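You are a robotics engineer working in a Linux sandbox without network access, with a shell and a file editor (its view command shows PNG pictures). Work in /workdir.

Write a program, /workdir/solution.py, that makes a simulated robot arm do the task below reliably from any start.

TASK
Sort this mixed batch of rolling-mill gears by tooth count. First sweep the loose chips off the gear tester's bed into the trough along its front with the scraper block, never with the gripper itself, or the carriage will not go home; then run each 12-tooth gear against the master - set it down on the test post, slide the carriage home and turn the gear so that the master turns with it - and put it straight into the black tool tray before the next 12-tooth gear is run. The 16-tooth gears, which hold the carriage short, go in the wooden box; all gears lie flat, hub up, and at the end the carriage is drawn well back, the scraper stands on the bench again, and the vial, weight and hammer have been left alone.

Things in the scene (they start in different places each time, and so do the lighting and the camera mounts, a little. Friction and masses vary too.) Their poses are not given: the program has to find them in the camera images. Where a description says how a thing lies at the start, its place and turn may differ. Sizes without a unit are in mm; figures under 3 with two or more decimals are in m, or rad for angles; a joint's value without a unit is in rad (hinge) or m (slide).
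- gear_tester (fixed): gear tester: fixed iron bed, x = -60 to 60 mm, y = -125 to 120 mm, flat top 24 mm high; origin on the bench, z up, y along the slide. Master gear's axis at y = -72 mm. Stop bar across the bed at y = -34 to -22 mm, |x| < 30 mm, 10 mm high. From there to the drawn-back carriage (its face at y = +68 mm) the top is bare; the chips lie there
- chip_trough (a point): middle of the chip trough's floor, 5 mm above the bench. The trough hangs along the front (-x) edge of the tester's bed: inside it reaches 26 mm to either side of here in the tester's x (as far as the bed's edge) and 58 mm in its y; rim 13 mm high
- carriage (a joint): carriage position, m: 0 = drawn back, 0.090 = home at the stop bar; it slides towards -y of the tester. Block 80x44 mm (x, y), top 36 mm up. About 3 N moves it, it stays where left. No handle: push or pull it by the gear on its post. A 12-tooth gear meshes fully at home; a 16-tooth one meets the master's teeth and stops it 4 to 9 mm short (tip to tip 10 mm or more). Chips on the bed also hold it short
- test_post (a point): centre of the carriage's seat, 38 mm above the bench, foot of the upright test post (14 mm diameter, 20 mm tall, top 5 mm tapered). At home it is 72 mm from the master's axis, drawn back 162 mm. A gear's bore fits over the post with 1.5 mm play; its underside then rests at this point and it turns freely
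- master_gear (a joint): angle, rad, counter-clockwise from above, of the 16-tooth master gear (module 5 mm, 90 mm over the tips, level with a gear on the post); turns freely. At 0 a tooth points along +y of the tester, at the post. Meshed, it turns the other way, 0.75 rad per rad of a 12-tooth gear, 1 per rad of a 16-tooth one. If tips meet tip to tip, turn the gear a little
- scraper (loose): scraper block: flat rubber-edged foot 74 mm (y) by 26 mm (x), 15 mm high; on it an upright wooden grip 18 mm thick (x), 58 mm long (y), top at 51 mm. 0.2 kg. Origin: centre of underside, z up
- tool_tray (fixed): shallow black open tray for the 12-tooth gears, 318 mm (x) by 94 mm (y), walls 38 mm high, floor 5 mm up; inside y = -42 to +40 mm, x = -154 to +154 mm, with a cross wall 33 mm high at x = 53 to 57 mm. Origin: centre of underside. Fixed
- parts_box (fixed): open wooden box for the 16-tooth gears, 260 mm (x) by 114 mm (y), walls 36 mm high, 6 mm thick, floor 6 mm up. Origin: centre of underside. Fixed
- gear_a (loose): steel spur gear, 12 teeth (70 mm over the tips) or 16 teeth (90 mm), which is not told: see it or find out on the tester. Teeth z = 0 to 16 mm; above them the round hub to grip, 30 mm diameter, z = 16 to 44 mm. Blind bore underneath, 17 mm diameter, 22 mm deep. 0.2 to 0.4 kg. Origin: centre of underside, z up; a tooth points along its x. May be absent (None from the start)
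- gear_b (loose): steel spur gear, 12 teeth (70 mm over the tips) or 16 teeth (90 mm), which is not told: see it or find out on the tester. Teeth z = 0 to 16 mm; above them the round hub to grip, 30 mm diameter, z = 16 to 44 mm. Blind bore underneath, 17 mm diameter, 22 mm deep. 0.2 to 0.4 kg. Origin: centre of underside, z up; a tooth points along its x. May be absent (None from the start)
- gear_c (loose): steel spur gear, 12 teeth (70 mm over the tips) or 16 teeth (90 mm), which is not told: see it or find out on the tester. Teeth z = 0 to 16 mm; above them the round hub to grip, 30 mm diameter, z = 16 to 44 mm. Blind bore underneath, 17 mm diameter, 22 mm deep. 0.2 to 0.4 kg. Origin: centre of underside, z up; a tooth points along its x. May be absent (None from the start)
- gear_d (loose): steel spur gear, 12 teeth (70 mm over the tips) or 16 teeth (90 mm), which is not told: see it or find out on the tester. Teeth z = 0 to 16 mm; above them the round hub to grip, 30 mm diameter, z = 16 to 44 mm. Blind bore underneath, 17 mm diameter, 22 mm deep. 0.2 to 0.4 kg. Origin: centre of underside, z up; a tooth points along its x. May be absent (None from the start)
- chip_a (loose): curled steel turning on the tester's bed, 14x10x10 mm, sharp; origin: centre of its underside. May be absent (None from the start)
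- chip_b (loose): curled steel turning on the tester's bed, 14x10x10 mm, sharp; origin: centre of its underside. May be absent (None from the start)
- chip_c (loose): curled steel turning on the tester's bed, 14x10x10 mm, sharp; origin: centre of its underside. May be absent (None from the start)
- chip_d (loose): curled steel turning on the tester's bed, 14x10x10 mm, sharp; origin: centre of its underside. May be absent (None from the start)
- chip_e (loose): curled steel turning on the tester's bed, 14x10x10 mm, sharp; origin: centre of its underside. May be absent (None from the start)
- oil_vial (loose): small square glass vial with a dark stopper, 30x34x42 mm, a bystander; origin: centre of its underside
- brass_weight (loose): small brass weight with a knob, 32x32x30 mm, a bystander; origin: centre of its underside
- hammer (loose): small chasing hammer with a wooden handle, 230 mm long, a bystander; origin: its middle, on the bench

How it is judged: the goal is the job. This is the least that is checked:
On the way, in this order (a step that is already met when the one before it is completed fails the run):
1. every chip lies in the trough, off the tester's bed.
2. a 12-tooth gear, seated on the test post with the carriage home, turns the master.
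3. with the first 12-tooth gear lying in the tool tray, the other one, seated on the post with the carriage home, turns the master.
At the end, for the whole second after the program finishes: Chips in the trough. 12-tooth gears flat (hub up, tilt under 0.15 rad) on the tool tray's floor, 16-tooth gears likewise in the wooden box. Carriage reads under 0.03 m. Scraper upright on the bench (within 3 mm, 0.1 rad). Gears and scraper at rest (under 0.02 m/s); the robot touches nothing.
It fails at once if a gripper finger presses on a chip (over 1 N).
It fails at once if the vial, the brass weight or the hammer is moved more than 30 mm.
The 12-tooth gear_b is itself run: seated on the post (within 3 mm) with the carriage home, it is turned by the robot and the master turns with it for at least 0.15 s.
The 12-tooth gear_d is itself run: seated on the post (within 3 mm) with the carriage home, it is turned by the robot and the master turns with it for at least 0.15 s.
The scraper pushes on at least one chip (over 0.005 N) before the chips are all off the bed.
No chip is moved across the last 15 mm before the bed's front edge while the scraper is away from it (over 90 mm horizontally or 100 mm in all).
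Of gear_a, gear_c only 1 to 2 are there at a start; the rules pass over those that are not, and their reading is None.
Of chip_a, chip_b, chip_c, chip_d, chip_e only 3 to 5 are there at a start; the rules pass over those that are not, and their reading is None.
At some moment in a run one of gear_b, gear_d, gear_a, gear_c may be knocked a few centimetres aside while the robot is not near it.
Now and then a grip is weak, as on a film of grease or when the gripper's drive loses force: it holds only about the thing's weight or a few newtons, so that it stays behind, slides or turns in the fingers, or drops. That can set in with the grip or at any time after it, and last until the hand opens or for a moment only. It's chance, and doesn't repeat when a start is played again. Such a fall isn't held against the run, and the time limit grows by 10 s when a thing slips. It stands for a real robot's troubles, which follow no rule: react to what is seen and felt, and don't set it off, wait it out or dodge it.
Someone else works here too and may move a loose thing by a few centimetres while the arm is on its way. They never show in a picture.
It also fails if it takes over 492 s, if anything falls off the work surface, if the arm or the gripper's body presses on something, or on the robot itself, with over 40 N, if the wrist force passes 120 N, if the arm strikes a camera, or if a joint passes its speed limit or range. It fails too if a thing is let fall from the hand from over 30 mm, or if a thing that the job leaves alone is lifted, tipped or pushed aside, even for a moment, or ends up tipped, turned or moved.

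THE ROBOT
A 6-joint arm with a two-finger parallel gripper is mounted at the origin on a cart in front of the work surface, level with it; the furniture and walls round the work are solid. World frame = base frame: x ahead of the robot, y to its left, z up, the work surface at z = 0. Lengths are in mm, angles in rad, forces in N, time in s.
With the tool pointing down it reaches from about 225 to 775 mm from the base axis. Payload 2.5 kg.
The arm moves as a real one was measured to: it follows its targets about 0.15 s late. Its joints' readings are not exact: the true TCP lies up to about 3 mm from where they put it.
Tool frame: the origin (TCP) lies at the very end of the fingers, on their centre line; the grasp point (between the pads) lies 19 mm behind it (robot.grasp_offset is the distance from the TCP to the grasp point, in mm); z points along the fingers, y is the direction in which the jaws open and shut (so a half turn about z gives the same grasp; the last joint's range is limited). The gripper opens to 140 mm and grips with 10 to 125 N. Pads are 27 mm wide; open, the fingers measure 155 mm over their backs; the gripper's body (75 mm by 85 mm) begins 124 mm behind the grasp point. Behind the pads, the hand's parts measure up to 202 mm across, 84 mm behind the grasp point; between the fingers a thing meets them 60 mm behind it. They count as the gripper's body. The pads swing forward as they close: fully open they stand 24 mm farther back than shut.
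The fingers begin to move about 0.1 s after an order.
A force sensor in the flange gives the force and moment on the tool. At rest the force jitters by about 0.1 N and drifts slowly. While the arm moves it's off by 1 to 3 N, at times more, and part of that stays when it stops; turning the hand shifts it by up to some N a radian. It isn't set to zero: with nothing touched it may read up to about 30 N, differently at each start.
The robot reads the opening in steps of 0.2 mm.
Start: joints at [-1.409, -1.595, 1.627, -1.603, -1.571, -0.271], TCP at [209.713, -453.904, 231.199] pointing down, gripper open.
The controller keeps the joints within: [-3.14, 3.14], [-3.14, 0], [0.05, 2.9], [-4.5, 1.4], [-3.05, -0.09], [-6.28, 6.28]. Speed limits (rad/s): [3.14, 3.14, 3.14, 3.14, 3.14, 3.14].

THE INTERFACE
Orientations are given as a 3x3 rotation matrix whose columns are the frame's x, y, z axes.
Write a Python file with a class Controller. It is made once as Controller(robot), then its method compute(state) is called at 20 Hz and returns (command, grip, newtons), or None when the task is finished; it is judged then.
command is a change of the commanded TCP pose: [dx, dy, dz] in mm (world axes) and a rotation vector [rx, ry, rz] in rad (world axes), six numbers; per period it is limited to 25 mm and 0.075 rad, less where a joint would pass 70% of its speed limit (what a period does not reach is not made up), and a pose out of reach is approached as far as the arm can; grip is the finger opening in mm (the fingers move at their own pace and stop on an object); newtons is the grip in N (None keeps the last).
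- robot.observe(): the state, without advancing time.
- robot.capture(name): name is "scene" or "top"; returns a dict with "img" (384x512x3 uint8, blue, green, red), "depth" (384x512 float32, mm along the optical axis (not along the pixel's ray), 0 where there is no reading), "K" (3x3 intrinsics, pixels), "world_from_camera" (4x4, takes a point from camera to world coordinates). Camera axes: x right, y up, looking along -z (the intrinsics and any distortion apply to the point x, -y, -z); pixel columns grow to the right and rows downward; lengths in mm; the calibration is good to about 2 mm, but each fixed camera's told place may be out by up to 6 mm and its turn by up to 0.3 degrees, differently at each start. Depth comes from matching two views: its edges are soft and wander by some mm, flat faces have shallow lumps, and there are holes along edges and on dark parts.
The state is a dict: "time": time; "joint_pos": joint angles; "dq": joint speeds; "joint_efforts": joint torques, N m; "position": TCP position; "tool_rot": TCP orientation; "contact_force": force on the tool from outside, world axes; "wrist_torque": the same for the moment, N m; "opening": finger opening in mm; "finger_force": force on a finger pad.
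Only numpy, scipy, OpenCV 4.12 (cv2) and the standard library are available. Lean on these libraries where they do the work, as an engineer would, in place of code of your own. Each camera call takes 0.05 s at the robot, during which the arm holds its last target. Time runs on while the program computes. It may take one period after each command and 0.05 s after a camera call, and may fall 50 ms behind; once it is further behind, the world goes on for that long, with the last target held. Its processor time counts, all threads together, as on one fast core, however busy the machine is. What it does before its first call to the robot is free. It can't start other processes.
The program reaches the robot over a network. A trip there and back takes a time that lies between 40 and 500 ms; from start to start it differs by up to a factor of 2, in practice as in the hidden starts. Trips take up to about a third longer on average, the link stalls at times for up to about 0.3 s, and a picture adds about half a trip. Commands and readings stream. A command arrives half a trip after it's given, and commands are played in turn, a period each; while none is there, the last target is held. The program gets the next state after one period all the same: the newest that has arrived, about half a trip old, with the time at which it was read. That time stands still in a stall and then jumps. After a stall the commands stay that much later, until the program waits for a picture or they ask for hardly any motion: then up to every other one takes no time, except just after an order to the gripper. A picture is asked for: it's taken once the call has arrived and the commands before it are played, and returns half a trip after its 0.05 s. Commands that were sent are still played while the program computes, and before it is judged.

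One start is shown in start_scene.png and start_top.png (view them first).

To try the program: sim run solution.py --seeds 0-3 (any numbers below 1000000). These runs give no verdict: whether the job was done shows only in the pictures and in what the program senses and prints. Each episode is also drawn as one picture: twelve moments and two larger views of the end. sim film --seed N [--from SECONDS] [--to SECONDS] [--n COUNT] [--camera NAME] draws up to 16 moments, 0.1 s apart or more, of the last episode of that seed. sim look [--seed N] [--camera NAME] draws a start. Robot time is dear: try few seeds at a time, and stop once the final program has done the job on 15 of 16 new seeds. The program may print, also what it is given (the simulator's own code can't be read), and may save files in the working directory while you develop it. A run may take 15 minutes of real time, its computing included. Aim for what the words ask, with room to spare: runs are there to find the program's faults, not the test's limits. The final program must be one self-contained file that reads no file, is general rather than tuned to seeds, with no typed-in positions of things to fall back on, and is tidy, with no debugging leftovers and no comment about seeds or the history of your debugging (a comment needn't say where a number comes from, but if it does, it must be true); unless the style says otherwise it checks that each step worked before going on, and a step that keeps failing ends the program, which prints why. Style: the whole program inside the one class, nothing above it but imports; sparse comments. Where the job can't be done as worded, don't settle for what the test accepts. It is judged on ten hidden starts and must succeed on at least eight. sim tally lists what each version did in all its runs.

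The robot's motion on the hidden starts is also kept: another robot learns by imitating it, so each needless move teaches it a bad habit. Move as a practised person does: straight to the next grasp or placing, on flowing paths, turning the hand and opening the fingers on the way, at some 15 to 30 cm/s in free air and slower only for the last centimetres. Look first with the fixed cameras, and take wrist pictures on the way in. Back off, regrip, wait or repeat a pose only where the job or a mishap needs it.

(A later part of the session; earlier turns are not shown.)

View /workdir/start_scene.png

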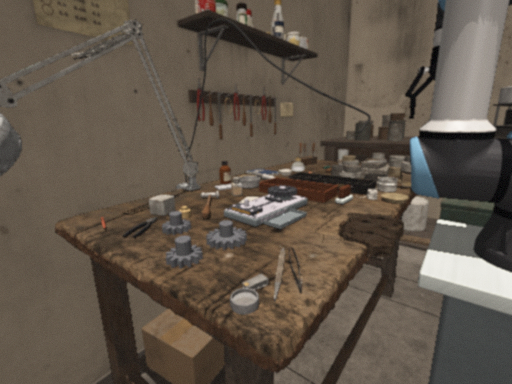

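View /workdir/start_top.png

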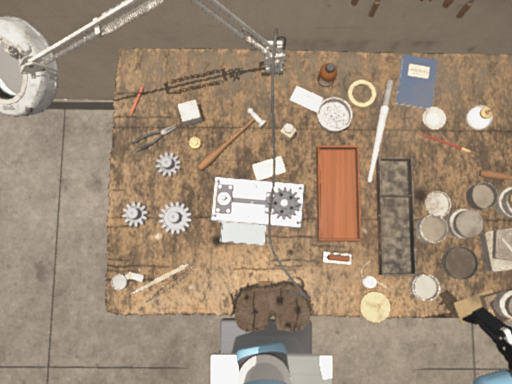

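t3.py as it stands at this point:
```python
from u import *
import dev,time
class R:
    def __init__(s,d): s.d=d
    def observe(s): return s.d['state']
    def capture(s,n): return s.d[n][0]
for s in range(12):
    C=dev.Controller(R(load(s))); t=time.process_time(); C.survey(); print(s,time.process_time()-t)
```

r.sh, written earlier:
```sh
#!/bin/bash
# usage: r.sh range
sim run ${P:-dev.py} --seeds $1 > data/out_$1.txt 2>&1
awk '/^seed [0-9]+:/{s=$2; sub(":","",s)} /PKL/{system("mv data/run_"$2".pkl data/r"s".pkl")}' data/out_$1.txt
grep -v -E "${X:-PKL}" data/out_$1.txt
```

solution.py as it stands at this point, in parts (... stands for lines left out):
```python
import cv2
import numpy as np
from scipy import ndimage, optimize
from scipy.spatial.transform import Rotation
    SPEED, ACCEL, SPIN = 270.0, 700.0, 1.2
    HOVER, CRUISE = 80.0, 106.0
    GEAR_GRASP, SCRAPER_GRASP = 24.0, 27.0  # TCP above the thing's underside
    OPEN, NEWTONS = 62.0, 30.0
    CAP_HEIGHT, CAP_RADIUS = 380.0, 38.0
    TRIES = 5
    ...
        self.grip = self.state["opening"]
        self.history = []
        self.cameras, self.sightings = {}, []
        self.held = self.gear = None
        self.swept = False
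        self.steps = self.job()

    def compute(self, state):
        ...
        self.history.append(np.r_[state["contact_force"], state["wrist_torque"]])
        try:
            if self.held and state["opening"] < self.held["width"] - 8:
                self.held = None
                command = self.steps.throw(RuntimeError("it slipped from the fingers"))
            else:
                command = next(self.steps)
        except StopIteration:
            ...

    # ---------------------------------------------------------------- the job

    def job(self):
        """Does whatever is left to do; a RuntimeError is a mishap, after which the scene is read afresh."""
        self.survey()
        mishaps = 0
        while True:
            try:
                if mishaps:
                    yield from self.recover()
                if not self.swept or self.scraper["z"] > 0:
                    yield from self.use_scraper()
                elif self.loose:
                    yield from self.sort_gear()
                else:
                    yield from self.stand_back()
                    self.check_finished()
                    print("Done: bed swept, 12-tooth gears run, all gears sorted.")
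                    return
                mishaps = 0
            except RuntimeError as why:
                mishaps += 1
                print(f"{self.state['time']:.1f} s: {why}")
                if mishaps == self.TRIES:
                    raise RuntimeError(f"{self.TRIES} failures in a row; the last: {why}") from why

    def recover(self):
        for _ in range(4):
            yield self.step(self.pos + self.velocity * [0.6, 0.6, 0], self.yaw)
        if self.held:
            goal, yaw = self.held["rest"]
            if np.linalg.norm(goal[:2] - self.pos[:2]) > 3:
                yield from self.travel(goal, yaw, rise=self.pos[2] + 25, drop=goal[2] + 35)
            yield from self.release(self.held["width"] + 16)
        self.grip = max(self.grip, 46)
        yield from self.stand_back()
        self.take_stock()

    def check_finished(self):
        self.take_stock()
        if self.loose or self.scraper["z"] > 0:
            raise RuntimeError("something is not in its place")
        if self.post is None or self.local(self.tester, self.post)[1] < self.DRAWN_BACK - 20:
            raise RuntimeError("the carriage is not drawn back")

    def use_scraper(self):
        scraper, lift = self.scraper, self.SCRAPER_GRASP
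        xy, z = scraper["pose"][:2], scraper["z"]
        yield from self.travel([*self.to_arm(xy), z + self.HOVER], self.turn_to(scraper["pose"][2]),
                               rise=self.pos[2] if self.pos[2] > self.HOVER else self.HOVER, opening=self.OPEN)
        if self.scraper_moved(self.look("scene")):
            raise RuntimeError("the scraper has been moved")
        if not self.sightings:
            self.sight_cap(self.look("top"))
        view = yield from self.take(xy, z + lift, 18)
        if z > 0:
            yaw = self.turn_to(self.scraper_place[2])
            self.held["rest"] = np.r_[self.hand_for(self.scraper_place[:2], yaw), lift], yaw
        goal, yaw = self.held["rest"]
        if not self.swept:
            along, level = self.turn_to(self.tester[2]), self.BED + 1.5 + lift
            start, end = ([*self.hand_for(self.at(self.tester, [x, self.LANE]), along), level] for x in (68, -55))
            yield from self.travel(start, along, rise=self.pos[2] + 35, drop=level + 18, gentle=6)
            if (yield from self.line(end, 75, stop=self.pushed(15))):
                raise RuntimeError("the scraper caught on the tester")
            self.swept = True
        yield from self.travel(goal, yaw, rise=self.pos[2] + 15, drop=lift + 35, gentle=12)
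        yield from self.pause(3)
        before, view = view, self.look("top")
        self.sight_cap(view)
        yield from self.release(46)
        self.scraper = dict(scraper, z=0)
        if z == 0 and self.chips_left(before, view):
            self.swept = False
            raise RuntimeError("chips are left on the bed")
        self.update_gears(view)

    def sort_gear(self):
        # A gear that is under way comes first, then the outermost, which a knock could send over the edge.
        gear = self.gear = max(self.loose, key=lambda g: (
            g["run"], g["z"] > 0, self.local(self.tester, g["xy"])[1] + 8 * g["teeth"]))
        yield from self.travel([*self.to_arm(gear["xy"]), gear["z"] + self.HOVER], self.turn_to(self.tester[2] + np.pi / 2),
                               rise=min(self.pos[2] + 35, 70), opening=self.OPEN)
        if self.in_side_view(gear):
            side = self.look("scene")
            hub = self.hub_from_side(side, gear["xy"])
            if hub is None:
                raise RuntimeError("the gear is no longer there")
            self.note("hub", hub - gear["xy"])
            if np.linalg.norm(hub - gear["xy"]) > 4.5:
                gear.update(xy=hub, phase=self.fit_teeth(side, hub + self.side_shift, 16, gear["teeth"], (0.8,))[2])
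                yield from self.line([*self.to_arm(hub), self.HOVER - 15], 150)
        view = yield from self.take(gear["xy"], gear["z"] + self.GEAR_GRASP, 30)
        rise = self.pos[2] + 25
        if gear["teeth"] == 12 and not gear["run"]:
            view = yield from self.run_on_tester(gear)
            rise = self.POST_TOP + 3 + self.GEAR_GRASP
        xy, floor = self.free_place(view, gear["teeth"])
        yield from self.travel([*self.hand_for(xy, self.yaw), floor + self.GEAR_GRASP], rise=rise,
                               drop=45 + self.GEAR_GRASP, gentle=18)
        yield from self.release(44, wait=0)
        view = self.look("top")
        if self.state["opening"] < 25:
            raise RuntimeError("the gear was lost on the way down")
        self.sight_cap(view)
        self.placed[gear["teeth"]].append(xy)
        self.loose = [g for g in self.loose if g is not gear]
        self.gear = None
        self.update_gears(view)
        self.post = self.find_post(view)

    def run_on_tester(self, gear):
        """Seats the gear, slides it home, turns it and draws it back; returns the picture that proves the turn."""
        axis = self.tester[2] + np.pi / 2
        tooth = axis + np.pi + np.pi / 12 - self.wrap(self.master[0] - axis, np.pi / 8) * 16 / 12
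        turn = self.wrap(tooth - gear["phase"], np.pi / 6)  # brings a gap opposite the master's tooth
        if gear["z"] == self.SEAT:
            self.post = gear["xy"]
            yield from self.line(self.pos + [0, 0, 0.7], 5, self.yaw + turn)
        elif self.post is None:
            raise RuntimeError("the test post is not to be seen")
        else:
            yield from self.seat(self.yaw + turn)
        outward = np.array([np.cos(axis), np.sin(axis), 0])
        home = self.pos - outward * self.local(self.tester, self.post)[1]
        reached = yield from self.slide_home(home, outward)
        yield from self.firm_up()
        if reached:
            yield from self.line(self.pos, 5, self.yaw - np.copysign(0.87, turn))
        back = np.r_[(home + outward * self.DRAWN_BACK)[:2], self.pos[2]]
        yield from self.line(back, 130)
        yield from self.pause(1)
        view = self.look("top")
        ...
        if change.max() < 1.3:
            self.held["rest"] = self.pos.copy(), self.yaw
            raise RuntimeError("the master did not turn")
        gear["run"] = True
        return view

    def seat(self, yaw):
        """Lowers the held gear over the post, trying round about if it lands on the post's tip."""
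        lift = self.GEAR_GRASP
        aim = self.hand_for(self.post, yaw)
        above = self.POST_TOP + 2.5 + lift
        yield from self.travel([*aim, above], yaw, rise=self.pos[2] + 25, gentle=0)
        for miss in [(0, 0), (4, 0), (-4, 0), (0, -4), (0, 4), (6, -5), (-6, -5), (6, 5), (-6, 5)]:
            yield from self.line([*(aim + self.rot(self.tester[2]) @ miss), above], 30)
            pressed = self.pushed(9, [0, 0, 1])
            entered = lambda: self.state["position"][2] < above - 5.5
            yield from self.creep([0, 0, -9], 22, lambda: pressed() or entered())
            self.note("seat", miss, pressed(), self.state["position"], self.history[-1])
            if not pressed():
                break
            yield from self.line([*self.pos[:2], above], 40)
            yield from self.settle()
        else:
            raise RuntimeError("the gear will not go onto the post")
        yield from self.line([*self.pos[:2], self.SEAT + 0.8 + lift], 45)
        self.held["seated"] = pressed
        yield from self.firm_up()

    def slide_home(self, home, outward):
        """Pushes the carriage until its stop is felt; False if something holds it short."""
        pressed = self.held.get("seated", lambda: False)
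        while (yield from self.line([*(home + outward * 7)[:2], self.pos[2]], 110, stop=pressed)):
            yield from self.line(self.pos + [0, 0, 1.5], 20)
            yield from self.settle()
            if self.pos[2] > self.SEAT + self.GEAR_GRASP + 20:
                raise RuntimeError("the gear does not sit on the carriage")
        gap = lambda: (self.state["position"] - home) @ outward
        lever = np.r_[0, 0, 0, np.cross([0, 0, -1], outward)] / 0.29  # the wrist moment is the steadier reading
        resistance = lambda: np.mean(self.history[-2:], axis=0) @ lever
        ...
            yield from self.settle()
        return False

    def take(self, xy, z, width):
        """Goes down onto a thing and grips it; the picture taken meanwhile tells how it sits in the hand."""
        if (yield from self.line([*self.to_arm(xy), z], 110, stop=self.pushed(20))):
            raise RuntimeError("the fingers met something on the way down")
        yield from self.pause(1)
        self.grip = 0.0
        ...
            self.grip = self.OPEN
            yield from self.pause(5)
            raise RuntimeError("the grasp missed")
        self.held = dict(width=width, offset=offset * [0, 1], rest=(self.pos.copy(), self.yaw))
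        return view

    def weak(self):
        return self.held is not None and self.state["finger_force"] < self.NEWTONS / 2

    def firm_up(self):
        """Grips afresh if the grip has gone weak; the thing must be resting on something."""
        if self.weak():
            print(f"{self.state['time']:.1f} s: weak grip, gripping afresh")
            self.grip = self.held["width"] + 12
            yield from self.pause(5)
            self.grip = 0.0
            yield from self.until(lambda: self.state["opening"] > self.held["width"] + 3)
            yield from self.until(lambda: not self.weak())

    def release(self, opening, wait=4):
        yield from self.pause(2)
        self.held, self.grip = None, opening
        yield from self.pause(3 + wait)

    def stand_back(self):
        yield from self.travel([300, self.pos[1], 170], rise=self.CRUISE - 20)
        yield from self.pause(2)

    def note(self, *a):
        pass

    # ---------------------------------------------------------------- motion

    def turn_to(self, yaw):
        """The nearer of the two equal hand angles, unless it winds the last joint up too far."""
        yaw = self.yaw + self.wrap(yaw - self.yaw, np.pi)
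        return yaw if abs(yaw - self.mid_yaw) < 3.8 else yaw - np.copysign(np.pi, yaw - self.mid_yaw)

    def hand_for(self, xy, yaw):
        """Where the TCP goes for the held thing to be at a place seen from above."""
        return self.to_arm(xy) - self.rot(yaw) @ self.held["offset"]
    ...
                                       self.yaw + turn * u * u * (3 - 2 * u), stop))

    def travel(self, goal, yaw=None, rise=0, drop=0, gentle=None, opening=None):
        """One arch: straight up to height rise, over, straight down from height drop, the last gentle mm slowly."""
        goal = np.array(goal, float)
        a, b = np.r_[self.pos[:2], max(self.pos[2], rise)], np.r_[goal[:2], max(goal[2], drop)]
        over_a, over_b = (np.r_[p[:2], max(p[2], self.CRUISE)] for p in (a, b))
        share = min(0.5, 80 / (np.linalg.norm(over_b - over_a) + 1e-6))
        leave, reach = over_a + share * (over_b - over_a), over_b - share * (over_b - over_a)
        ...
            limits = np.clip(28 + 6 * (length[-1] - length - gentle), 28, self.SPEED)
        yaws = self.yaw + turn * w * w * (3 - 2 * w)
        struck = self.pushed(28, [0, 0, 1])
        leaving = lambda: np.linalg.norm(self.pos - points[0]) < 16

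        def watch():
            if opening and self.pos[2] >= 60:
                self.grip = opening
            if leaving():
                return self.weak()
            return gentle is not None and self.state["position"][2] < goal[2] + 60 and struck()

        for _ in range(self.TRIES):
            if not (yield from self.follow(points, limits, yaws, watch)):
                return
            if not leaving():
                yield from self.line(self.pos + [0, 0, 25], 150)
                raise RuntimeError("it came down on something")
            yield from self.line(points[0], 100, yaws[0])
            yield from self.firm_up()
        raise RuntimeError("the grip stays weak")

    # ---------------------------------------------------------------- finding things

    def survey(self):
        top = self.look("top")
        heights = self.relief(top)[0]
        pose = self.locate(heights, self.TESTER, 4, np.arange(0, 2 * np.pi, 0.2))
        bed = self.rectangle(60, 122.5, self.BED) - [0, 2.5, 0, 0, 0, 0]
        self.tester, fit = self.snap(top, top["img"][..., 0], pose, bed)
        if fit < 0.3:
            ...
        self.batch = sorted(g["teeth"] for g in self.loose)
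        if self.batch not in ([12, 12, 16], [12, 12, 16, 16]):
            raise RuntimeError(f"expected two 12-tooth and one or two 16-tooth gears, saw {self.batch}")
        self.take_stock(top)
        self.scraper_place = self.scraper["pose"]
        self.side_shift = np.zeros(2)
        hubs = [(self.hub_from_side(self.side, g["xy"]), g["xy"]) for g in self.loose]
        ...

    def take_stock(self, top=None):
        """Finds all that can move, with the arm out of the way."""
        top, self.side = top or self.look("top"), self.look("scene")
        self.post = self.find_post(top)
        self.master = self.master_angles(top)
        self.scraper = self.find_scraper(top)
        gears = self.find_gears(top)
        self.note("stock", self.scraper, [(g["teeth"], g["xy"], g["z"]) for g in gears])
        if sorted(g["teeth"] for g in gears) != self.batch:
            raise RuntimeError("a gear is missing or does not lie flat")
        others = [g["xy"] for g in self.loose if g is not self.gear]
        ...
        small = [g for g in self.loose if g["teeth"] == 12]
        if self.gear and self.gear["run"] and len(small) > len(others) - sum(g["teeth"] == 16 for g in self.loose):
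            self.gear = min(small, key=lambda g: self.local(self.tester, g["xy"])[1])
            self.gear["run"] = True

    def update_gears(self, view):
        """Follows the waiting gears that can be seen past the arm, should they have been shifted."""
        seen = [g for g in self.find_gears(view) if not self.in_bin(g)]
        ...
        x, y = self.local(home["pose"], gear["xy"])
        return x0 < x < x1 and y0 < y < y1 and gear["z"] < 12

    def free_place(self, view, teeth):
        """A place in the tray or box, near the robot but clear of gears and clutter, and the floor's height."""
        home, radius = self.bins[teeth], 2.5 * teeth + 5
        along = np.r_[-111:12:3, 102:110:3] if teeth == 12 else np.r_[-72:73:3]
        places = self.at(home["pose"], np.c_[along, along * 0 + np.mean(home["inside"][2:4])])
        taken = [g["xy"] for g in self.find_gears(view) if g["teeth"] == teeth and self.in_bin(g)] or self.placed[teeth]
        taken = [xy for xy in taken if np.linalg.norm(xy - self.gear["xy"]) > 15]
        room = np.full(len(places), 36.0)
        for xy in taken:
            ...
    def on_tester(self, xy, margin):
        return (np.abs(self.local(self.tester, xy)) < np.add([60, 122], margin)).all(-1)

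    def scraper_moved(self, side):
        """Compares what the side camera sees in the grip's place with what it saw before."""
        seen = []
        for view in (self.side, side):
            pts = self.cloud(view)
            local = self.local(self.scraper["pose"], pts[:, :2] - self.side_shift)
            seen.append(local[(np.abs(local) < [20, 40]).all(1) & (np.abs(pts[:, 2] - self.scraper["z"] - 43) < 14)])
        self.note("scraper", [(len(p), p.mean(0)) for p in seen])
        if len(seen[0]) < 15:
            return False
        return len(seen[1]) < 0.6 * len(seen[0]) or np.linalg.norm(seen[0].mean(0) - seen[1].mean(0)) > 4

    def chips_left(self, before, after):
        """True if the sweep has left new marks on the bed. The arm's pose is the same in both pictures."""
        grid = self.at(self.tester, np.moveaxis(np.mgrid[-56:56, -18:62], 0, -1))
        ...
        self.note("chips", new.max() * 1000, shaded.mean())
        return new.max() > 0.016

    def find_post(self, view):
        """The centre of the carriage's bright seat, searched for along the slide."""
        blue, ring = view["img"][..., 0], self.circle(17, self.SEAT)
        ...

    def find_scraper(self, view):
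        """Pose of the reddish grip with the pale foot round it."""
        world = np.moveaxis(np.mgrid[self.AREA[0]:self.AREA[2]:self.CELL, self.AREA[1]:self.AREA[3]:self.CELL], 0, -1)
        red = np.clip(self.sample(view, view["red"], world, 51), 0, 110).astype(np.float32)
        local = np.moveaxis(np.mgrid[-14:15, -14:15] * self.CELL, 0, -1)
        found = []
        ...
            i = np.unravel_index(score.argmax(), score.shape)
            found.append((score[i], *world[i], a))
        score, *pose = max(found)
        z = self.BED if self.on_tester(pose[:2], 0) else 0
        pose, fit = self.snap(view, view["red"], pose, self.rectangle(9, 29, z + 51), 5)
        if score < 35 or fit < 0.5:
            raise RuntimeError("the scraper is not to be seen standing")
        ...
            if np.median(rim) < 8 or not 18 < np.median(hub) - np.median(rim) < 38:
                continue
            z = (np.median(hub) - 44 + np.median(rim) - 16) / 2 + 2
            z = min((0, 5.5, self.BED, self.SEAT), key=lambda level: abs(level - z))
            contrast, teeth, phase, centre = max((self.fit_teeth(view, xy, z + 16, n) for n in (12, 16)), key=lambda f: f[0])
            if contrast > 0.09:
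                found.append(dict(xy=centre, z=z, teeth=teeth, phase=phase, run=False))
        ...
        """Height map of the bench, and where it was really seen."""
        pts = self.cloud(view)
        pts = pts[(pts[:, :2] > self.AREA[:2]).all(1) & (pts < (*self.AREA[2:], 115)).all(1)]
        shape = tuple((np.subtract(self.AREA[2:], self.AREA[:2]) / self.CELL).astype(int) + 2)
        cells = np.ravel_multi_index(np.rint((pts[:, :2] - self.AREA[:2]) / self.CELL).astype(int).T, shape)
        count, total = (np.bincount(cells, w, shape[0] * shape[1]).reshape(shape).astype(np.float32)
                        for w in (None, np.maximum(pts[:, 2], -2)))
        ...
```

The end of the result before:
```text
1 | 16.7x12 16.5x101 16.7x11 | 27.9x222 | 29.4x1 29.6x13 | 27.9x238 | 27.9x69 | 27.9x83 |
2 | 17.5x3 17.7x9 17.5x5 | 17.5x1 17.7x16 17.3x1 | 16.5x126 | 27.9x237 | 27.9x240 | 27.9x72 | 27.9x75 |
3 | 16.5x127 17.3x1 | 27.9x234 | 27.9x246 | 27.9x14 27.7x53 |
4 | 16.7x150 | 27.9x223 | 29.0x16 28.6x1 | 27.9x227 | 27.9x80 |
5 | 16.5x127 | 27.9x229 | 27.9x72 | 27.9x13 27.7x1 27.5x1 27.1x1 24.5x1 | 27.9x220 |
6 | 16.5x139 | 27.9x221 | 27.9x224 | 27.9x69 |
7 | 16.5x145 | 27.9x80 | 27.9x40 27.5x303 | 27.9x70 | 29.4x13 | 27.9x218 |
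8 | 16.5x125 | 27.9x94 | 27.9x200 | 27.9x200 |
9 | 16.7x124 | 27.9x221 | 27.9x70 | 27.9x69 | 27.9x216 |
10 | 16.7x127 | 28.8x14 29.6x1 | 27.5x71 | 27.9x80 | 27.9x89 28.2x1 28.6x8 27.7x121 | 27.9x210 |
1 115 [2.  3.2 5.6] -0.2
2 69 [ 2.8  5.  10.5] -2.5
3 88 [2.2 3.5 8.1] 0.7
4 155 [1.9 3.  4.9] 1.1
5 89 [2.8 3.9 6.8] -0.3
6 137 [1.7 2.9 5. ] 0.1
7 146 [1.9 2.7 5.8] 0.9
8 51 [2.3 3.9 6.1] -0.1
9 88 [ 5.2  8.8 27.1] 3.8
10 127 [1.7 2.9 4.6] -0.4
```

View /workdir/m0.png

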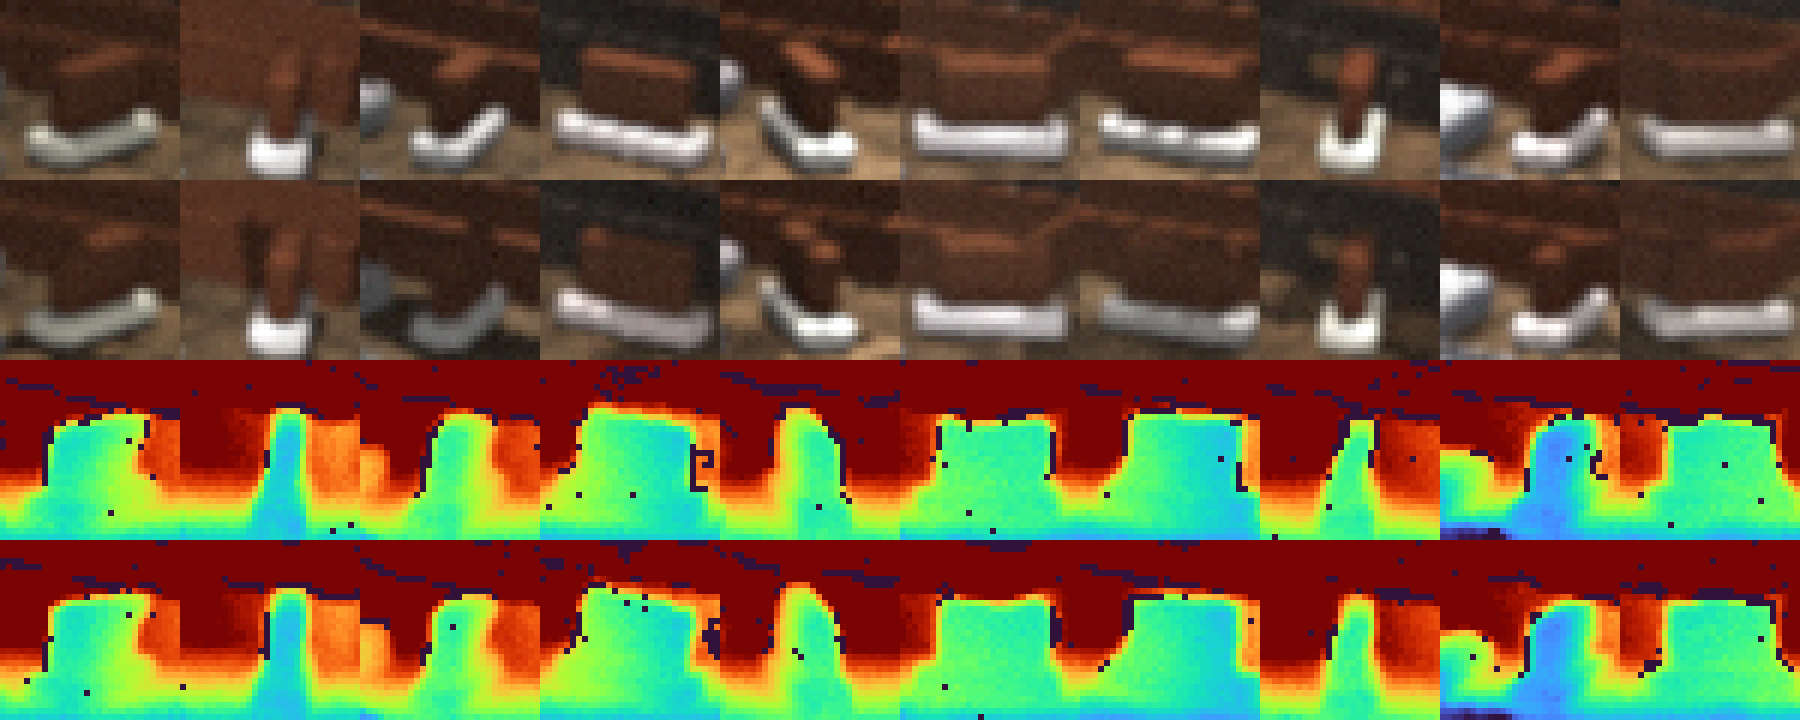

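```bash
cd /workdir; cat > edit.py <<'E'
s=open('solution.py').read()
def R(a,b):
    global s
    assert s.count(a)==1,(s.count(a),a)
    s=s.replace(a,b)
def between(a,b,new):
    global s
    i=s.index(a); j=s.index(b,i); s=s[:i]+new+s[j:]
R("import cv2\n","from collections import Counter\n\nimport cv2\n")
R("62.0, 30.0","62.0, 25.0")
R('''        self.held = self.gear = None
        self.swept = False
''','''        self.held = None
        self.swept, self.runs = False, 0
''')
between("    def job(","    def run_on_tester",'''    def job(self):
        """Does whatever is left to do; a RuntimeError is a mishap, after which the scene is read afresh."""
        self.survey()
        mishaps, upset = Counter(), False
        while True:
            try:
                if upset:
                    yield from self.recover()
                    upset = False
                if not self.swept or self.scraper["z"] > 0:
                    yield from self.use_scraper()
                elif self.loose:
                    yield from self.sort_gear()
                else:
                    yield from self.stand_back()
                    self.check_finished()
                    print("Done: bed swept, 12-tooth gears run, all gears sorted.")
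                    return
            except RuntimeError as why:
                print(f"{self.state['time']:.1f} s: {why}")
                mishaps[str(why)] += 1
                upset = True
                if mishaps[str(why)] == self.TRIES:
                    raise RuntimeError(f"{why}, {self.TRIES} times over") from why

    def recover(self):
        for _ in range(4):
            yield self.step(self.pos + self.velocity * [0.6, 0.6, 0], self.yaw)
        if self.held:
            goal, yaw = self.held["rest"]
            if np.linalg.norm(goal[:2] - self.pos[:2]) > 3:
                yield from self.travel(goal + [0, 0, 20], yaw, rise=self.pos[2] + 25, drop=goal[2] + 35)
            yield from self.touch_down(goal[2])
            yield from self.release(self.held["width"] + 16)
        self.grip = max(self.grip, 46)
        yield from self.stand_back()
        self.take_stock()
        if self.unseen:
            yield from self.lay_flat(self.find_fallen())
            raise RuntimeError("a gear had to be laid flat")

    def check_finished(self):
        self.take_stock()
        if self.loose or self.unseen or self.scraper["z"] > 0:
            raise RuntimeError("something is not in its place")
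        if self.post is None or self.local(self.tester, self.post)[1] < self.DRAWN_BACK - 20:
            raise RuntimeError("the carriage is not drawn back")

    def use_scraper(self):
        (*xy, yaw), z, lift = self.scraper["pose"], self.scraper["z"], self.SCRAPER_GRASP
        yield from self.travel([*self.to_arm(xy), z + self.HOVER], self.turn_to(yaw), rise=self.HOVER, opening=self.OPEN)
        if self.scraper_moved(self.look("scene")):
            raise RuntimeError("the scraper has been moved")
        if not self.sightings:
            self.sight_cap(self.look("top"))
        before = yield from self.take(xy, z + lift, 18)
        if z > 0:
            yaw = self.turn_to(self.scraper_place[2])
            self.held["rest"] = np.r_[self.hand_for(self.scraper_place[:2], yaw), lift], yaw
        goal, yaw = self.held["rest"]
        if not self.swept:
            along, level = self.turn_to(self.tester[2]), self.BED + 1.5 + lift
            start, end = ([*self.hand_for(self.at(self.tester, [x, self.LANE]), along), level] for x in (68, -55))
            yield from self.travel(start, along, rise=self.pos[2] + 35, drop=level + 18, gentle=6)
            yield from self.touch_down(level)
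            if self.pos[2] > level + 4:
                raise RuntimeError("the scraper has shifted in the fingers")
            if (yield from self.line([*end[:2], self.pos[2]], 75, stop=self.pushed(18))):
                raise RuntimeError("the scraper caught on the tester")
        yield from self.travel(goal, yaw, rise=self.pos[2] + 15, drop=lift + 35, gentle=12)
        yield from self.touch_down(lift)
        yield from self.pause(3)
        after = self.look("top")
        self.sight_cap(after)
        yield from self.release(46, wait=0)
        yield from self.pause(4)
        if z == 0 and self.chips_left(before, after):
            raise RuntimeError("chips are left on the bed")
        self.swept, self.scraper["z"] = True, 0
        self.update_gears(after)

    def sort_gear(self):
        # A gear that is under way comes first, then the outermost, which a knock could send over the edge.
        gear = max(self.loose, key=lambda g: (g["run"], g["z"] > 0, self.local(self.tester, g["xy"])[1] + 8 * g["teeth"]))
        yield from self.travel([*self.to_arm(gear["xy"]), gear["z"] + self.HOVER], self.turn_to(self.tester[2] + np.pi / 2),
                               rise=min(self.pos[2] + 35, 70), opening=self.OPEN)
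        if self.in_side_view(gear):
            side = self.look("scene")
            hub = self.hub_from_side(side, gear["xy"])
            if hub is None:
                raise RuntimeError("the gear is no longer there")
            self.note("hub", hub - gear["xy"])
            if np.linalg.norm(hub - gear["xy"]) > 4.5:
                gear.update(xy=hub, phase=self.fit_teeth(side, hub + self.side_shift, 16, gear["teeth"], (0.8,))[2])
                yield from self.line([*self.to_arm(hub), self.HOVER - 15], 150)
        view = yield from self.take(gear["xy"], gear["z"] + self.GEAR_GRASP, 30)
        rise = self.pos[2] + 25
        if gear["teeth"] == 12 and not gear["run"]:
            view = yield from self.run_on_tester(gear)
            rise = self.POST_TOP + 3 + self.GEAR_GRASP
        xy, floor = self.free_place(view, gear)
        yield from self.travel([*self.hand_for(xy, self.yaw), floor + self.GEAR_GRASP], rise=rise,
                               drop=45 + self.GEAR_GRASP, gentle=18)
        yield from self.touch_down(floor + self.GEAR_GRASP)
        if self.pos[2] > floor + self.GEAR_GRASP + 21:
            raise RuntimeError("the gear does not reach the floor")
        yield from self.release(44, wait=2)
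        view = self.look("top")
        self.sight_cap(view)
        self.placed[gear["teeth"]].append(xy)
        self.loose = [g for g in self.loose if g is not gear]
        self.update_gears(view)
        self.post = self.find_post(view)

    def lay_flat(self, fallen):
        """Takes a leaning gear by its hub and presses it down on a free spot, where it swings flat in the fingers."""
        hub, slope = fallen[:3], fallen[3:]
        yaw = self.turn_to(np.arctan2(slope[1], slope[0]) + np.pi / 2) if np.linalg.norm(slope) > 0.1 else self.yaw
        yield from self.travel([*self.to_arm(hub[:2]), hub[2] + 25], yaw, drop=hub[2] + 50, opening=56)
        yield from self.take(hub[:2], hub[2] - 9, 30, speed=12)
        room = lambda xy: min([np.linalg.norm(xy - g["xy"]) for g in self.loose] + [110])
        spot = max(self.gear_places, key=lambda xy: room(xy) - np.linalg.norm(xy - hub[:2]) / 100)
        goal = np.r_[self.to_arm(spot), self.GEAR_GRASP + 2]
        self.held["rest"] = goal, yaw
        yield from self.travel(goal + [0, 0, 32], rise=max(self.pos[2] + 30, self.CRUISE + 15), drop=self.CRUISE + 15)
        yield from self.touch_down(goal[2], 30)
        yield from self.release(self.OPEN)

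''')
R('''        gear["run"] = True
        return view''','''        gear["run"] = True
        self.runs += 1
        return view''')
between("    def seat(","        gap = lambda",'''    def seat(self, yaw):
        """Lowers the held gear over the post, trying round about if it lands on the post's tip."""
        aim = self.hand_for(self.post, yaw)
        tip, seated = self.POST_TOP + self.GEAR_GRASP, self.SEAT + 0.8 + self.GEAR_GRASP
        yield from self.travel([*aim, tip + 2.5], yaw, rise=self.pos[2] + 25, gentle=0)
        for miss in [(0, 0), (4, 0), (-4, 0), (0, -4), (0, 4), (6, -5), (-6, -5), (6, 5), (-6, 5)]:
            yield from self.line([*(aim + self.rot(self.tester[2]) @ miss), self.pos[2]], 30)
            pressed = self.pushed(9, [0, 0, 1])
            entered = lambda: self.state["position"][2] < tip - 3 and not self.slid()
            yield from self.creep([0, 0, -9], self.pos[2] - seated, lambda: pressed() or entered())
            self.note("seat", miss, pressed(), self.state["position"], self.history[-1])
            height = self.state["position"][2]
            if not pressed() or height < tip - 3:
                break
            yield from self.line([*self.pos[:2], height + 3], 40)
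            yield from self.settle()
        else:
            raise RuntimeError("the gear will not go onto the post")
        if pressed() or self.slid():
            yield from self.regrip(seated)
        else:
            yield from self.line([*self.pos[:2], seated], 45)
        return pressed

    def slide_home(self, home, outward, pressed):
        """Pushes the carriage until its stop is felt; False if something holds it short."""
        near = home + outward * 7
        if (yield from self.line(near, 110, stop=lambda: pressed() or self.weak())):
            yield from self.regrip(home[2])
            yield from self.line(near, 110)
''')
R('''            self.post = gear["xy"]
''','''            self.post, pressed = gear["xy"], lambda: False
''')
R("            yield from self.seat(self.yaw + turn)","            pressed = yield from self.seat(self.yaw + turn)")
R('''        reached = yield from self.slide_home(home, outward)
        yield from self.firm_up()
        if reached:
''','''        reached = yield from self.slide_home(home, outward, pressed)
        if self.weak():
            yield from self.regrip(self.pos[2])
        if reached:
''')
R("def take(self, xy, z, width):","def take(self, xy, z, width, speed=110):")
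R("z], 110, stop=self.pushed(20))):\n","z], speed, stop=self.pushed(20))):\n")
R("self.held = dict(width=width, offset","self.held = dict(width=width, opening=self.state[\"opening\"], offset")
between("    def weak(","    def stand_back",'''    def weak(self):
        return self.held is not None and self.state["finger_force"] < 0.6 * self.NEWTONS

    def slid(self):
        """The fingers close a little further when the thing has slid towards their tips."""
        return self.held is not None and self.state["opening"] < self.held["opening"] - 0.1

    def regrip(self, z):
        """Lets go of a thing that rests on something and grips it afresh at height z."""
        print(f"{self.state['time']:.1f} s: gripping afresh")
        self.grip = self.held["width"] + 12
        yield from self.pause(5)
        yield from self.line([*self.pos[:2], z], 60)
        self.grip = 0.0
        yield from self.until(lambda: self.state["opening"] > self.held["width"] + 3)
        yield from self.until(lambda: not self.weak())
        yield from self.pause(2)
        self.held["opening"] = self.state["opening"]

    def touch_down(self, z, newtons=7):
        """If the TCP is still above z, feels its way down until the held thing rests."""
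        if self.pos[2] > z + 0.1:
            pressed = self.pushed(newtons, [0, 0, 1])
            yield from self.creep([0, 0, -11], self.pos[2] - z, pressed)
            if pressed():
                yield from self.line([*self.pos[:2], self.state["position"][2]], 40)

    def release(self, opening, wait=2):
        yield from self.pause(wait)
        self.held, self.grip = None, opening
        yield from self.pause(3 if wait else 2)

''')
R('''            yield from self.release(self.held["width"] + 16)
''','''            yield from self.release(self.held["width"] + 16)
''')
between('''        leaving = lambda''','''    # ---------------------------------------------------------------- finding''','''        leaving = lambda: np.linalg.norm(self.pos - points[0]) < 16
        arriving = lambda: gentle is not None and np.linalg.norm(self.pos - goal) < 27

        def watch():
            if opening and self.pos[2] >= 60:
                self.grip = opening
            if leaving():
                return self.weak()
            return arriving() and (self.slid() or struck())

        for _ in range(self.TRIES):
            if not (yield from self.follow(points, limits, yaws, watch)):
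                return
            if leaving():
                yield from self.line(points[0], 100, yaws[0])
                yield from self.regrip(points[0][2])
            elif struck():
                yield from self.line(self.pos + [0, 0, 25], 150)
                raise RuntimeError("it came down on something")
            else:
                yield from self.line([*goal[:2], self.pos[2]], 100, yaws[-1])
                yield from self.settle()
                return
        raise RuntimeError("the grip stays weak")

''')
R('''the last gentle mm slowly."""''','''the last gentle mm slowly.

        A grip that proves weak on leaving is renewed. With a thing that has slid, a gentle arrival stops above the goal.
        """''')
R('''        self.take_stock(top)
''','''        self.gear_places = [g["xy"] for g in self.loose]
        self.take_stock(top)
        bare = ~self.covered(self.loose)
        self.ground = heights * bare, seen
''')
R("heights = self.relief(top)[0]","heights, seen = self.relief(top)")
between('''        if sorted(g["teeth"] for g in gears) != self.batch''','''    def update_gears''','''        self.unseen = Counter(self.batch) - Counter(g["teeth"] for g in gears)
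        waiting = [g["xy"] for g in self.loose if g["teeth"] == 12 and not g["run"]]
        self.placed = {n: [g["xy"] for g in gears if g["teeth"] == n and self.in_bin(g)] for n in self.bins}
        self.flat, self.loose = gears, [g for g in gears if not self.in_bin(g) or self.blocks_box(g)]
        small = [g for g in self.loose if g["teeth"] == 12]
        if small and self.runs > len(self.placed[12]) and 12 not in self.unseen:
            max(small, key=lambda g: sum(np.linalg.norm(g["xy"] - xy) for xy in waiting))["run"] = True

    def blocks_box(self, gear):
        """A 16-tooth gear in the middle of the box leaves no room for a second."""
        return (gear["teeth"] == 16 and len(self.placed[16]) < self.batch.count(16)
                and abs(self.local(self.bins[16]["pose"], gear["xy"])[0]) < 25)

    def covered(self, gears):
        """The cells of the height map that these gears and the scraper stand on."""
        cells = self.cells()
        mask = (np.abs(self.local(self.scraper["pose"], cells)) < [22, 46]).all(-1)
        for g in gears:
            mask |= np.linalg.norm(cells - g["xy"], axis=-1) < 2.5 * g["teeth"] + 11
        return mask

    def cells(self):
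        shape = (np.subtract(self.AREA[2:], self.AREA[:2]) / self.CELL).astype(int) + 2
        return np.moveaxis(np.indices(shape), 0, -1) * self.CELL + self.AREA[:2]

    def find_fallen(self):
        """A leaning gear, fitted to what has appeared in the height map: the middle of its hub and its axis's slope."""
        maps = [self.relief(self.look("top")) for _ in range(3)]
        heights, ground = np.mean([m[0] for m in maps], axis=0), self.ground[0]
        usable = ndimage.binary_closing(np.all([m[1] for m in maps] + [self.ground[1]], axis=0))
        usable = ndimage.binary_erosion(usable) & ~self.covered(self.flat)
        added = ndimage.gaussian_filter(np.clip(heights - ground - 4, 0, 40) * usable, 6)
        peak = np.unravel_index(added.argmax(), added.shape)
        if added[peak] < 5:
            raise RuntimeError("a gear is nowhere to be seen")
        window = tuple(slice(max(i - 24, 0), i + 25) for i in peak)
        cells, seen, ground, usable = self.cells()[window], heights[window], ground[window], usable[window]
        radius = 2.5 * min(self.unseen) + 1

        def misfit(q):
            axis = np.r_[q[3:], 1] / np.linalg.norm(np.r_[q[3:], 1])
            flat = cells - q[:2]
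            s, a = flat @ axis[:2], 1 - axis[2] ** 2 + 1e-6
            model = ground
            for r, low, high in ((radius, -34, -18), (15, -18, 10)):  # where plumb lines leave each cylinder
                square = (s * axis[2]) ** 2 - a * ((flat ** 2).sum(-1) - s ** 2 - r ** 2)
                root = np.sqrt(np.abs(square))
                top = np.minimum((s * axis[2] + root) / a, (high - s) / axis[2])
                bottom = np.maximum((s * axis[2] - root) / a, (low - s) / axis[2])
                model = np.where((square > 0) & (top > bottom), np.maximum(model, top + q[2]), model)
            return np.abs(cv2.GaussianBlur(model, (0, 0), 1.2) - seen)[usable].mean()

        start = np.r_[self.cells()[peak], np.percentile(seen[usable], 98) - 10]
        slopes = [(0, 0)] + [self.rot(a) @ (0.6, 0) for a in np.arange(6) * np.pi / 3]
        simplex = np.vstack([np.zeros(5), np.diag([10, 10, -8, 0.3, 0.3])])
        fit = min((optimize.minimize(misfit, np.r_[start, s], method="Nelder-Mead",
                                     options=dict(initial_simplex=np.r_[start, s] + simplex, maxfev=250))
                   for s in slopes), key=lambda f: f.fun)
        self.note("fallen", added[peak], fit.x, fit.fun)
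        if fit.fun > 4 or np.linalg.norm(fit.x[3:]) > 2.2:
            raise RuntimeError("a gear has overturned")
        return fit.x

''')
R('''        top, self.side = top or''','''        top, self.side = top or''')
R("def free_place(self, view, teeth):","def free_place(self, view, gear):")
R('''        home, radius = self.bins[teeth], 2.5 * teeth + 5
''','''        teeth = gear["teeth"]
        home, radius = self.bins[teeth], 2.5 * teeth + 5
''')
R('self.gear["xy"]) > 15]','gear["xy"]) > 15]')
between("    def scraper_moved","    def chips_left",'''    def scraper_moved(self, side):
        """Compares the side camera's depths on the scraper's grip with those it read before."""
        pts, known = self.cloud(self.side), self.side["depth"] > 0
        local = self.local(self.scraper["pose"], pts[:, :2] - self.side_shift)
        now = side["depth"][known]
        grip = (np.abs(local) < [18, 38]).all(1) & (np.abs(pts[:, 2] - self.scraper["z"] - 40) < 14) & (now > 0)
        change = np.abs(now - self.side["depth"][known])[grip]
        self.note("scraper", len(change), np.percentile(change, 70) if len(change) else 0)
        return len(change) > 15 and np.percentile(change, 70) > 13

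''')
R('''        world = np.moveaxis(np.mgrid[self.AREA[0]:self.AREA[2]:self.CELL, self.AREA[1]:self.AREA[3]:self.CELL], 0, -1)
''','''        world = self.cells()
''')
R('''        z = self.BED if self.on_tester(pose[:2], 0) else 0
''','''        z = self.support(pose[:2])
''')
R('''            z = min((0, 5.5, self.BED, self.SEAT), key=lambda level: abs(level - z))
''','''            level = self.support(xy)
            if abs(z - level) > 9:
                continue
            z = level
''')
R('''    def find_post(''','''    def support(self, xy):
        """The height at which a thing stands that is centred here."""
        x, y = self.local(self.tester, xy)
        if self.on_tester(xy, 0):
            return self.BED
        if -112 < x < -60 and abs(y - self.LANE) < 58:
            return 5.0
        for home in self.bins.values():
            x0, x1, y0, y1, floor = home["inside"]
            x, y = self.local(home["pose"], xy)
            if x0 < x < x1 and y0 < y < y1:
                return floor
        return 0

    def find_post(''')
R('''            level = self.support(xy)
''','''            x, y = self.local(self.tester, xy)
            level = self.SEAT if abs(x) < 7 and -6 < y < 96 and z > 31 else self.support(xy)
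''')
R('''        shape = tuple((np.subtract(self.AREA[2:], self.AREA[:2]) / self.CELL).astype(int) + 2)
        cells = np.ravel''','''        shape = self.cells().shape[:2]
        cells = np.ravel''')
open('solution.py','w').write(s)
E
python3 edit.py; export OMP_NUM_THREADS=1 OPENBLAS_NUM_THREADS=1; python3 t3.py | grep -c survey
cat > drop.py <<'E'
# development only: lets go of gears in mid-carry to see how they land and whether the recovery copes
_d={}
exec(compile(open('/workdir/dev.py').read(),'dev.py','exec'),_d)
import numpy as np
class Controller(_d['Controller']):
    n=0; cool=0; cur=None
    def compute(s,st):
        r=super().compute(st)
        if r is None: return r
        if s.cur is None and hasattr(s,'tester'):
            s.rng=np.random.default_rng(int(s.tester[0]*100)); s.cur=s.rng.uniform(-130,190)
        if s.held and s.held['width']==30 and s.n<3 and s.cool==0 and not getattr(s,'unseen',None) and s.pos[2]>86 and s.velocity[1]<-1:
            y=s.local(s.tester,s.pos[:2])[1]
            if s.cur-15<y<s.cur:
                print('INJECT',round(st['time'],1),round(y)); s.cool=6; s.n+=1; s.cur=s.rng.uniform(-250,190)
        if s.cool: s.cool-=1; return r[0],45,r[2]
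        return r
E
P=drop.py X='PKL|cap|survey|drawn|bin|hub' ./r.sh 11-13 | cut -c1-260
```

```text
12
seed 11: stopped at 173.38 s: the program stopped with an error, or used up its computing time (173.38 s, 4.41 s of it while the program computed)
  peaks (forces smoothed over 0.04 s; joint_speed as a share of its limit): {'wrist_N': 95.2, 'joint_speed': 0.41}; upsets: ['gear_a knocked at 25.2 s']
  printed:
    Traceback (most recent call last):
      File "/workdir/drop.py", line 8, in compute
        r=super().compute(st)
      File "dev.py", line 18, in compute
    OSError: [Errno 27] File too large
    1.9[0] stock {'pose': array([431.87, -50.08,   0.14]), 'z': 0} [(16, array([430.95, 294.  ]), 0), (16, array([535.05, 367.8 ]), 0), (12, array([567.55, 250.05]), 0), (12, array([655.45, 294.5 ]), 0)]
    5.2[45] scraper 85 3.83
    7.8[64] take [0.1  0.07] 16.73 27.84
    17.8[247] chips 0.35 0.06
    22.8[313] take [-1.06 -1.19] 28.15 25.39
    INJECT 23.8 167
    24.8 s: it slipped from the fingers
    27.9[382] stock {'pose': array([432.27, -49.22,   0.16]), 'z': 0} [(16, array([430.95, 294.  ]), 0), (16, array([524.  , 217.05]), 0), (12, array([582.95, 263.2 ]), 0), (12, array([655.45, 294.5 ]), 0)]
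    32.7[441] take [-0.55  0.44] 28.15 25.58
    INJECT 33.3 181
    34.5 s: it slipped from the fingers
    37.4[501] stock {'pose': array([432.28, -49.37,   0.16]), 'z': 0} [(16, array([443.  , 226.45]), 0), (16, array([524.5 , 217.05]), 0), (12, array([582.95, 263.2 ]), 0), (12, array([655.45, 294.5 ]), 0)]
    42.7[568] take [-0.24 -0.33] 28.15 25.88
    INJECT 43.6 131
    44.7 s: it slipped from the fingers
    48.1[644] stock {'pose': array([432.28, -49.31,   0.16]), 'z': 0} [(16, array([442.95, 226.45]), 0), (16, array([524.5 , 217.05]), 0), (12, array([578.8 , 288.25]), 0)]
    50.8[644] fallen 19.26 [601.62 256.88  41.68   0.13   0.78] 2.66
    57.4[752] take [1.76 0.81] 46.1 40.5
    57.7 s: the grasp missed
    61.6[802] stock {'pose': array([432.25, -49.42,   0.16]), 'z': 0} [(16, array([442.75, 226.45]), 0), (16, array([524.5 , 217.05]), 0), (12, array([573.95, 289.05]), 0)]
    64.3[802] fallen 21.43 [613.53 247.51  42.49   0.44   0.36] 3.39
    70.6[904] take [-0.08 -0.18] 39.37 20.68
    70.8 s: the grasp missed
    74.8[955] stock {'pose': array([432.25, -49.29,   0.16]), 'z': 0} [(16, array([442.95, 226.45]), 0), (16, array([524.55, 216.75]), 0), (12, array([571.25, 288.75]), 0)]
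    77.4[955] fallen 21.82 [591.01 236.42  37.41  -0.3    0.76] 2.61
    82.3 s: the fingers met something on the way down
    86.2[1093] stock {'pose': array([432.24, -49.37,   0.16]), 'z': 0} [(16, array([442.75, 226.35]), 0), (16, array([524.5 , 216.75]), 0), (12, array([570.95, 288.75]), 0)]
    88.8[1093] fallen 22.95 [594.03 223.31  45.72   0.02  -0.38] 2.47
    94.9[1194] take [-0.3  -0.01] 27.74 21.68
    100.4 s: a gear had to be laid flat
    104.0[1342] stock {'pose': array([432.13, -49.36,   0.16]), 'z': 0} [(16, array([442.75, 226.45]), 0), (16, array([523.95, 216.5 ]), 0), (12, array([570.95, 288.75]), 0)]
    106.7[1342] fallen 23.01 [535.7  378.9   41.07   0.12  -0.31] 2.2
    112.6[1438] take [-0.12  0.05] 30.4 21.35
    117.7 s: a gear had to be laid flat
    121.4[1581] stock {'pose': array([432.15, -49.28,   0.16]), 'z': 0} [(16, array([442.75, 226.45]), 0), (16, array([524.  , 216.55]), 0), (12, array([570.95, 288.75]), 0)]
    124.1[1581] fallen 23.0 [539.92 372.59  39.89   0.29  -0.3 ] 2.01
    130.0[1677] take [-0.16 -0.02] 32.23 19.78
    130.2 s: the grasp missed
    133.9[1722] stock {'pose': array([432.17, -49.38,   0.16]), 'z': 0} [(16, array([442.7 , 226.45]), 0), (16, array([524.  , 216.55]), 0), (12, array([570.95, 288.8 ]), 0)]
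    136.6[1722] fallen 22.48 [539.77 379.49  40.98   0.27  -0.26] 1.94
    142.5[1818] take [-0.06  0.03] 30.4 19.79
    148.1 s: a gear had to be laid flat
    151.7[1970] stock {'pose': array([432.18, -49.57,   0.16]), 'z': 0} [(16, array([442.75, 226.45]), 0), (16, array([524. , 216.5]), 0), (12, array([570.95, 288.75]), 0)]
    154.4[1970] fallen 23.29 [514.66 387.73  33.66  -0.93   0.58] 1.73
    160.3[2064] take [ 0.02 -0.03] 32.64 19.86
    160.6 s: the grasp missed
    164.4[2108] stock {'pose': array([432.14, -49.35,   0.16]), 'z': 0} [(16, array([442.75, 226.45]), 0), (16, array([524. , 216.5]), 0), (12, array([570.95, 288.8 ]), 0)]
    167.0[2108] fallen 22.26 [520.56 389.23  34.33  -0.76   0.4 ] 1.7
    172.9[2203] take [-0.03 -0.01] 34.48 19.44
    173.1 s: the grasp missed
    Stopped: the grasp missed, 5 times over
seed 12: ran (107.72 s, 2.0 s of it while the program computed)
  peaks (forces smoothed over 0.04 s; joint_speed as a share of its limit): {'wrist_N': 13.98, 'joint_speed': 0.42}; upsets: ['gear_d knocked at 15.1 s']
  printed:
    1.6[0] stock {'pose': array([430.58, -57.59,   0.15]), 'z': 0} [(16, array([441.55, 260.75]), 0), (12, array([460.7, 401.7]), 0), (12, array([553.05, 252.25]), 0), (16, array([583.7 , 360.25]), 0)]
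    4.6[44] scraper 86 4.02
    6.9[63] take [ 0.04 -0.04] 16.93 25.71
    13.5[183] chips 0.86 0.0
    18.2[251] take [-1.81 -2.05] 28.15 25.45
    21.2[311] seat (0, 0) False [574.09 131.53  78.94] [ 4.23  7.99 -4.51 -0.44  0.18 -0.12]
    24.2[370] home -4.56 -7.4 True 3.53 7.29
    26.7[408] master [ 0.19 -0.27] [-0.06  0.45] [2.32 2.67]
    INJECT 27.4 22
    28.4 s: it slipped from the fingers
    31.0[467] stock {'pose': array([431.14, -56.96,   0.16]), 'z': 0} [(16, array([441.55, 260.75]), 0), (16, array([583.7 , 360.25]), 0), (12, array([624.25, 261.75]), 0)]
    33.2[467] fallen 14.19 [558.58  70.64  54.35   0.02  -0.05] 1.64
    39.5[574] take [-0.44  0.09] 28.36 25.13
    46.7 s: a gear had to be laid flat
    49.7[753] stock {'pose': array([431.2 , -57.19,   0.16]), 'z': 0} [(16, array([441.55, 260.75]), 0), (12, array([457.45, 403.8 ]), 0), (16, array([583.7 , 360.25]), 0), (12, array([624.3 , 261.75]), 0)]
    53.3[796] take [-0.06 -0.25] 28.15 25.88
    INJECT 55.1 -13
    INJECT 55.4 -94
    56.3 s: it slipped from the fingers
    58.9[881] stock {'pose': array([431.17, -56.98,   0.16]), 'z': 0} [(12, array([375.8,  28.3]), 0), (16, array([441.55, 260.75]), 0), (16, array([583.7 , 360.25]), 0), (12, array([624.3 , 261.75]), 0)]
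    63.0[936] take [0.14 0.16] 28.36 25.38
    72.6[1084] take [-0.1  -0.17] 28.15 26.07
    81.8[1227] take [-0.28 -0.07] 28.15 25.77
    90.8[1365] take [0.07 0.04] 28.15 25.94
    93.2[1414] seat (0, 0) False [572.04 130.43  78.9 ] [ 4.01  8.56 -5.44 -0.46  0.19 -0.03]
    96.1[1472] home -4.33 -7.25 True 3.66 7.53
    98.6[1510] master [-0.09  0.25] [ 0.15 -0.47] [2.41 2.72]
    106.0[1615] stock {'pose': array([431.18, -57.11,   0.16]), 'z': 0} [(12, array([ 421.25, -319.05]), 5), (16, array([ 519.3 , -174.75]), 6), (12, array([ 529.45, -317.05]), 5), (16, array([ 646.75, -169.85]), 6)]
    Done: bed swept, 12-tooth gears run, all gears sorted.
seed 13: ran (66.85 s, 3.38 s of it while the program computed)
  peaks (forces smoothed over 0.04 s; joint_speed as a share of its limit): {'wrist_N': 7.28, 'joint_speed': 0.29}; upsets: ['gear_b was moved 32 mm at 14.7 s', 'gear_b knocked at 48.3 s']
  printed:
    1.5[0] stock {'pose': array([446.57, -31.52,   0.08]), 'z': 0} [(16, array([461.75, 379.  ]), 0), (12, array([493.75, 276.5 ]), 0), (12, array([577.95, 373.3 ]), 0)]
    4.5[46] scraper 96 3.43
    6.6[65] take [0.14 0.12] 16.73 27.88
    13.1[183] chips 0.31 0.0
    17.4[248] take [-2.05 -2.4 ] 28.15 25.43
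    INJECT 19.2 -44
    INJECT 19.7 -178
    20.1 s: it slipped from the fingers
    22.7[327] stock {'pose': array([448.93, -32.02,   0.09]), 'z': 0} [(12, array([493.75, 276.5 ]), 0), (12, array([560.5, 346.5]), 0)]
    24.6[327] fallen 22.66 [447.39  49.93  40.71  -0.28   0.05] 1.58
    30.5[428] take [-0.24  0.15] 28.36 27.04
    37.7 s: a gear had to be laid flat
    40.6[607] stock {'pose': array([448.89, -31.84,   0.09]), 'z': 0} [(16, array([468.05, 379.8 ]), 0), (12, array([493.7, 276.5]), 0), (12, array([560.5 , 346.55]), 0)]
    44.0[650] take [0.19 0.08] 28.15 26.13
    INJECT 46.0 -109
    46.9 s: it slipped from the fingers
    49.4[734] stock {'pose': array([429.35, -31.24,   2.87]), 'z': 0} [(12, array([493.75, 276.5 ]), 0), (12, array([570.7 , 405.25]), 0)]
    51.2[734] fallen 31.19 [489.76 -52.56  55.08   0.23  -0.23] 4.72
    51.2 s: a gear has overturned
    52.8[740] stock {'pose': array([429.36, -31.16,   2.87]), 'z': 0} [(12, array([493.75, 276.5 ]), 0), (12, array([570.7 , 405.25]), 0)]
    54.6[740] fallen 31.42 [492.47 -37.3   54.56   0.3    0.26] 4.76
    54.6 s: a gear has overturned
    56.2[746] stock {'pose': array([429.35, -31.17,   2.87]), 'z': 0} [(12, array([493.7 , 276.45]), 0), (12, array([570.7, 405.2]), 0)]
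    58.0[746] fallen 31.48 [492.03 -49.97  55.39   0.3   -0.14] 4.61
    58.0 s: a gear has overturned
    59.6[752] stock {'pose': array([429.38, -31.2 ,   2.87]), 'z': 0} [(12, array([493.75, 276.5 ]), 0), (12, array([570.55, 405.25]), 0)]
    61.4[752] fallen 31.32 [492.07 -50.15  55.12   0.3   -0.15] 4.6
    61.4 s: a gear has overturned
    63.0[758] stock {'pose': array([429.33, -31.27,   2.87]), 'z': 0} [(12, array([493.75, 276.5 ]), 0), (12, array([570.55, 405.25]), 0)]
    65.0[758] fallen 31.46 [491.91 -48.5   55.32   0.3   -0.1 ] 4.6
    65.0 s: a gear has overturned
    Stopped: a gear has overturned, 5 times over
3 run
mv: cannot stat 'data/run_r.pkl': No such file or directory
```

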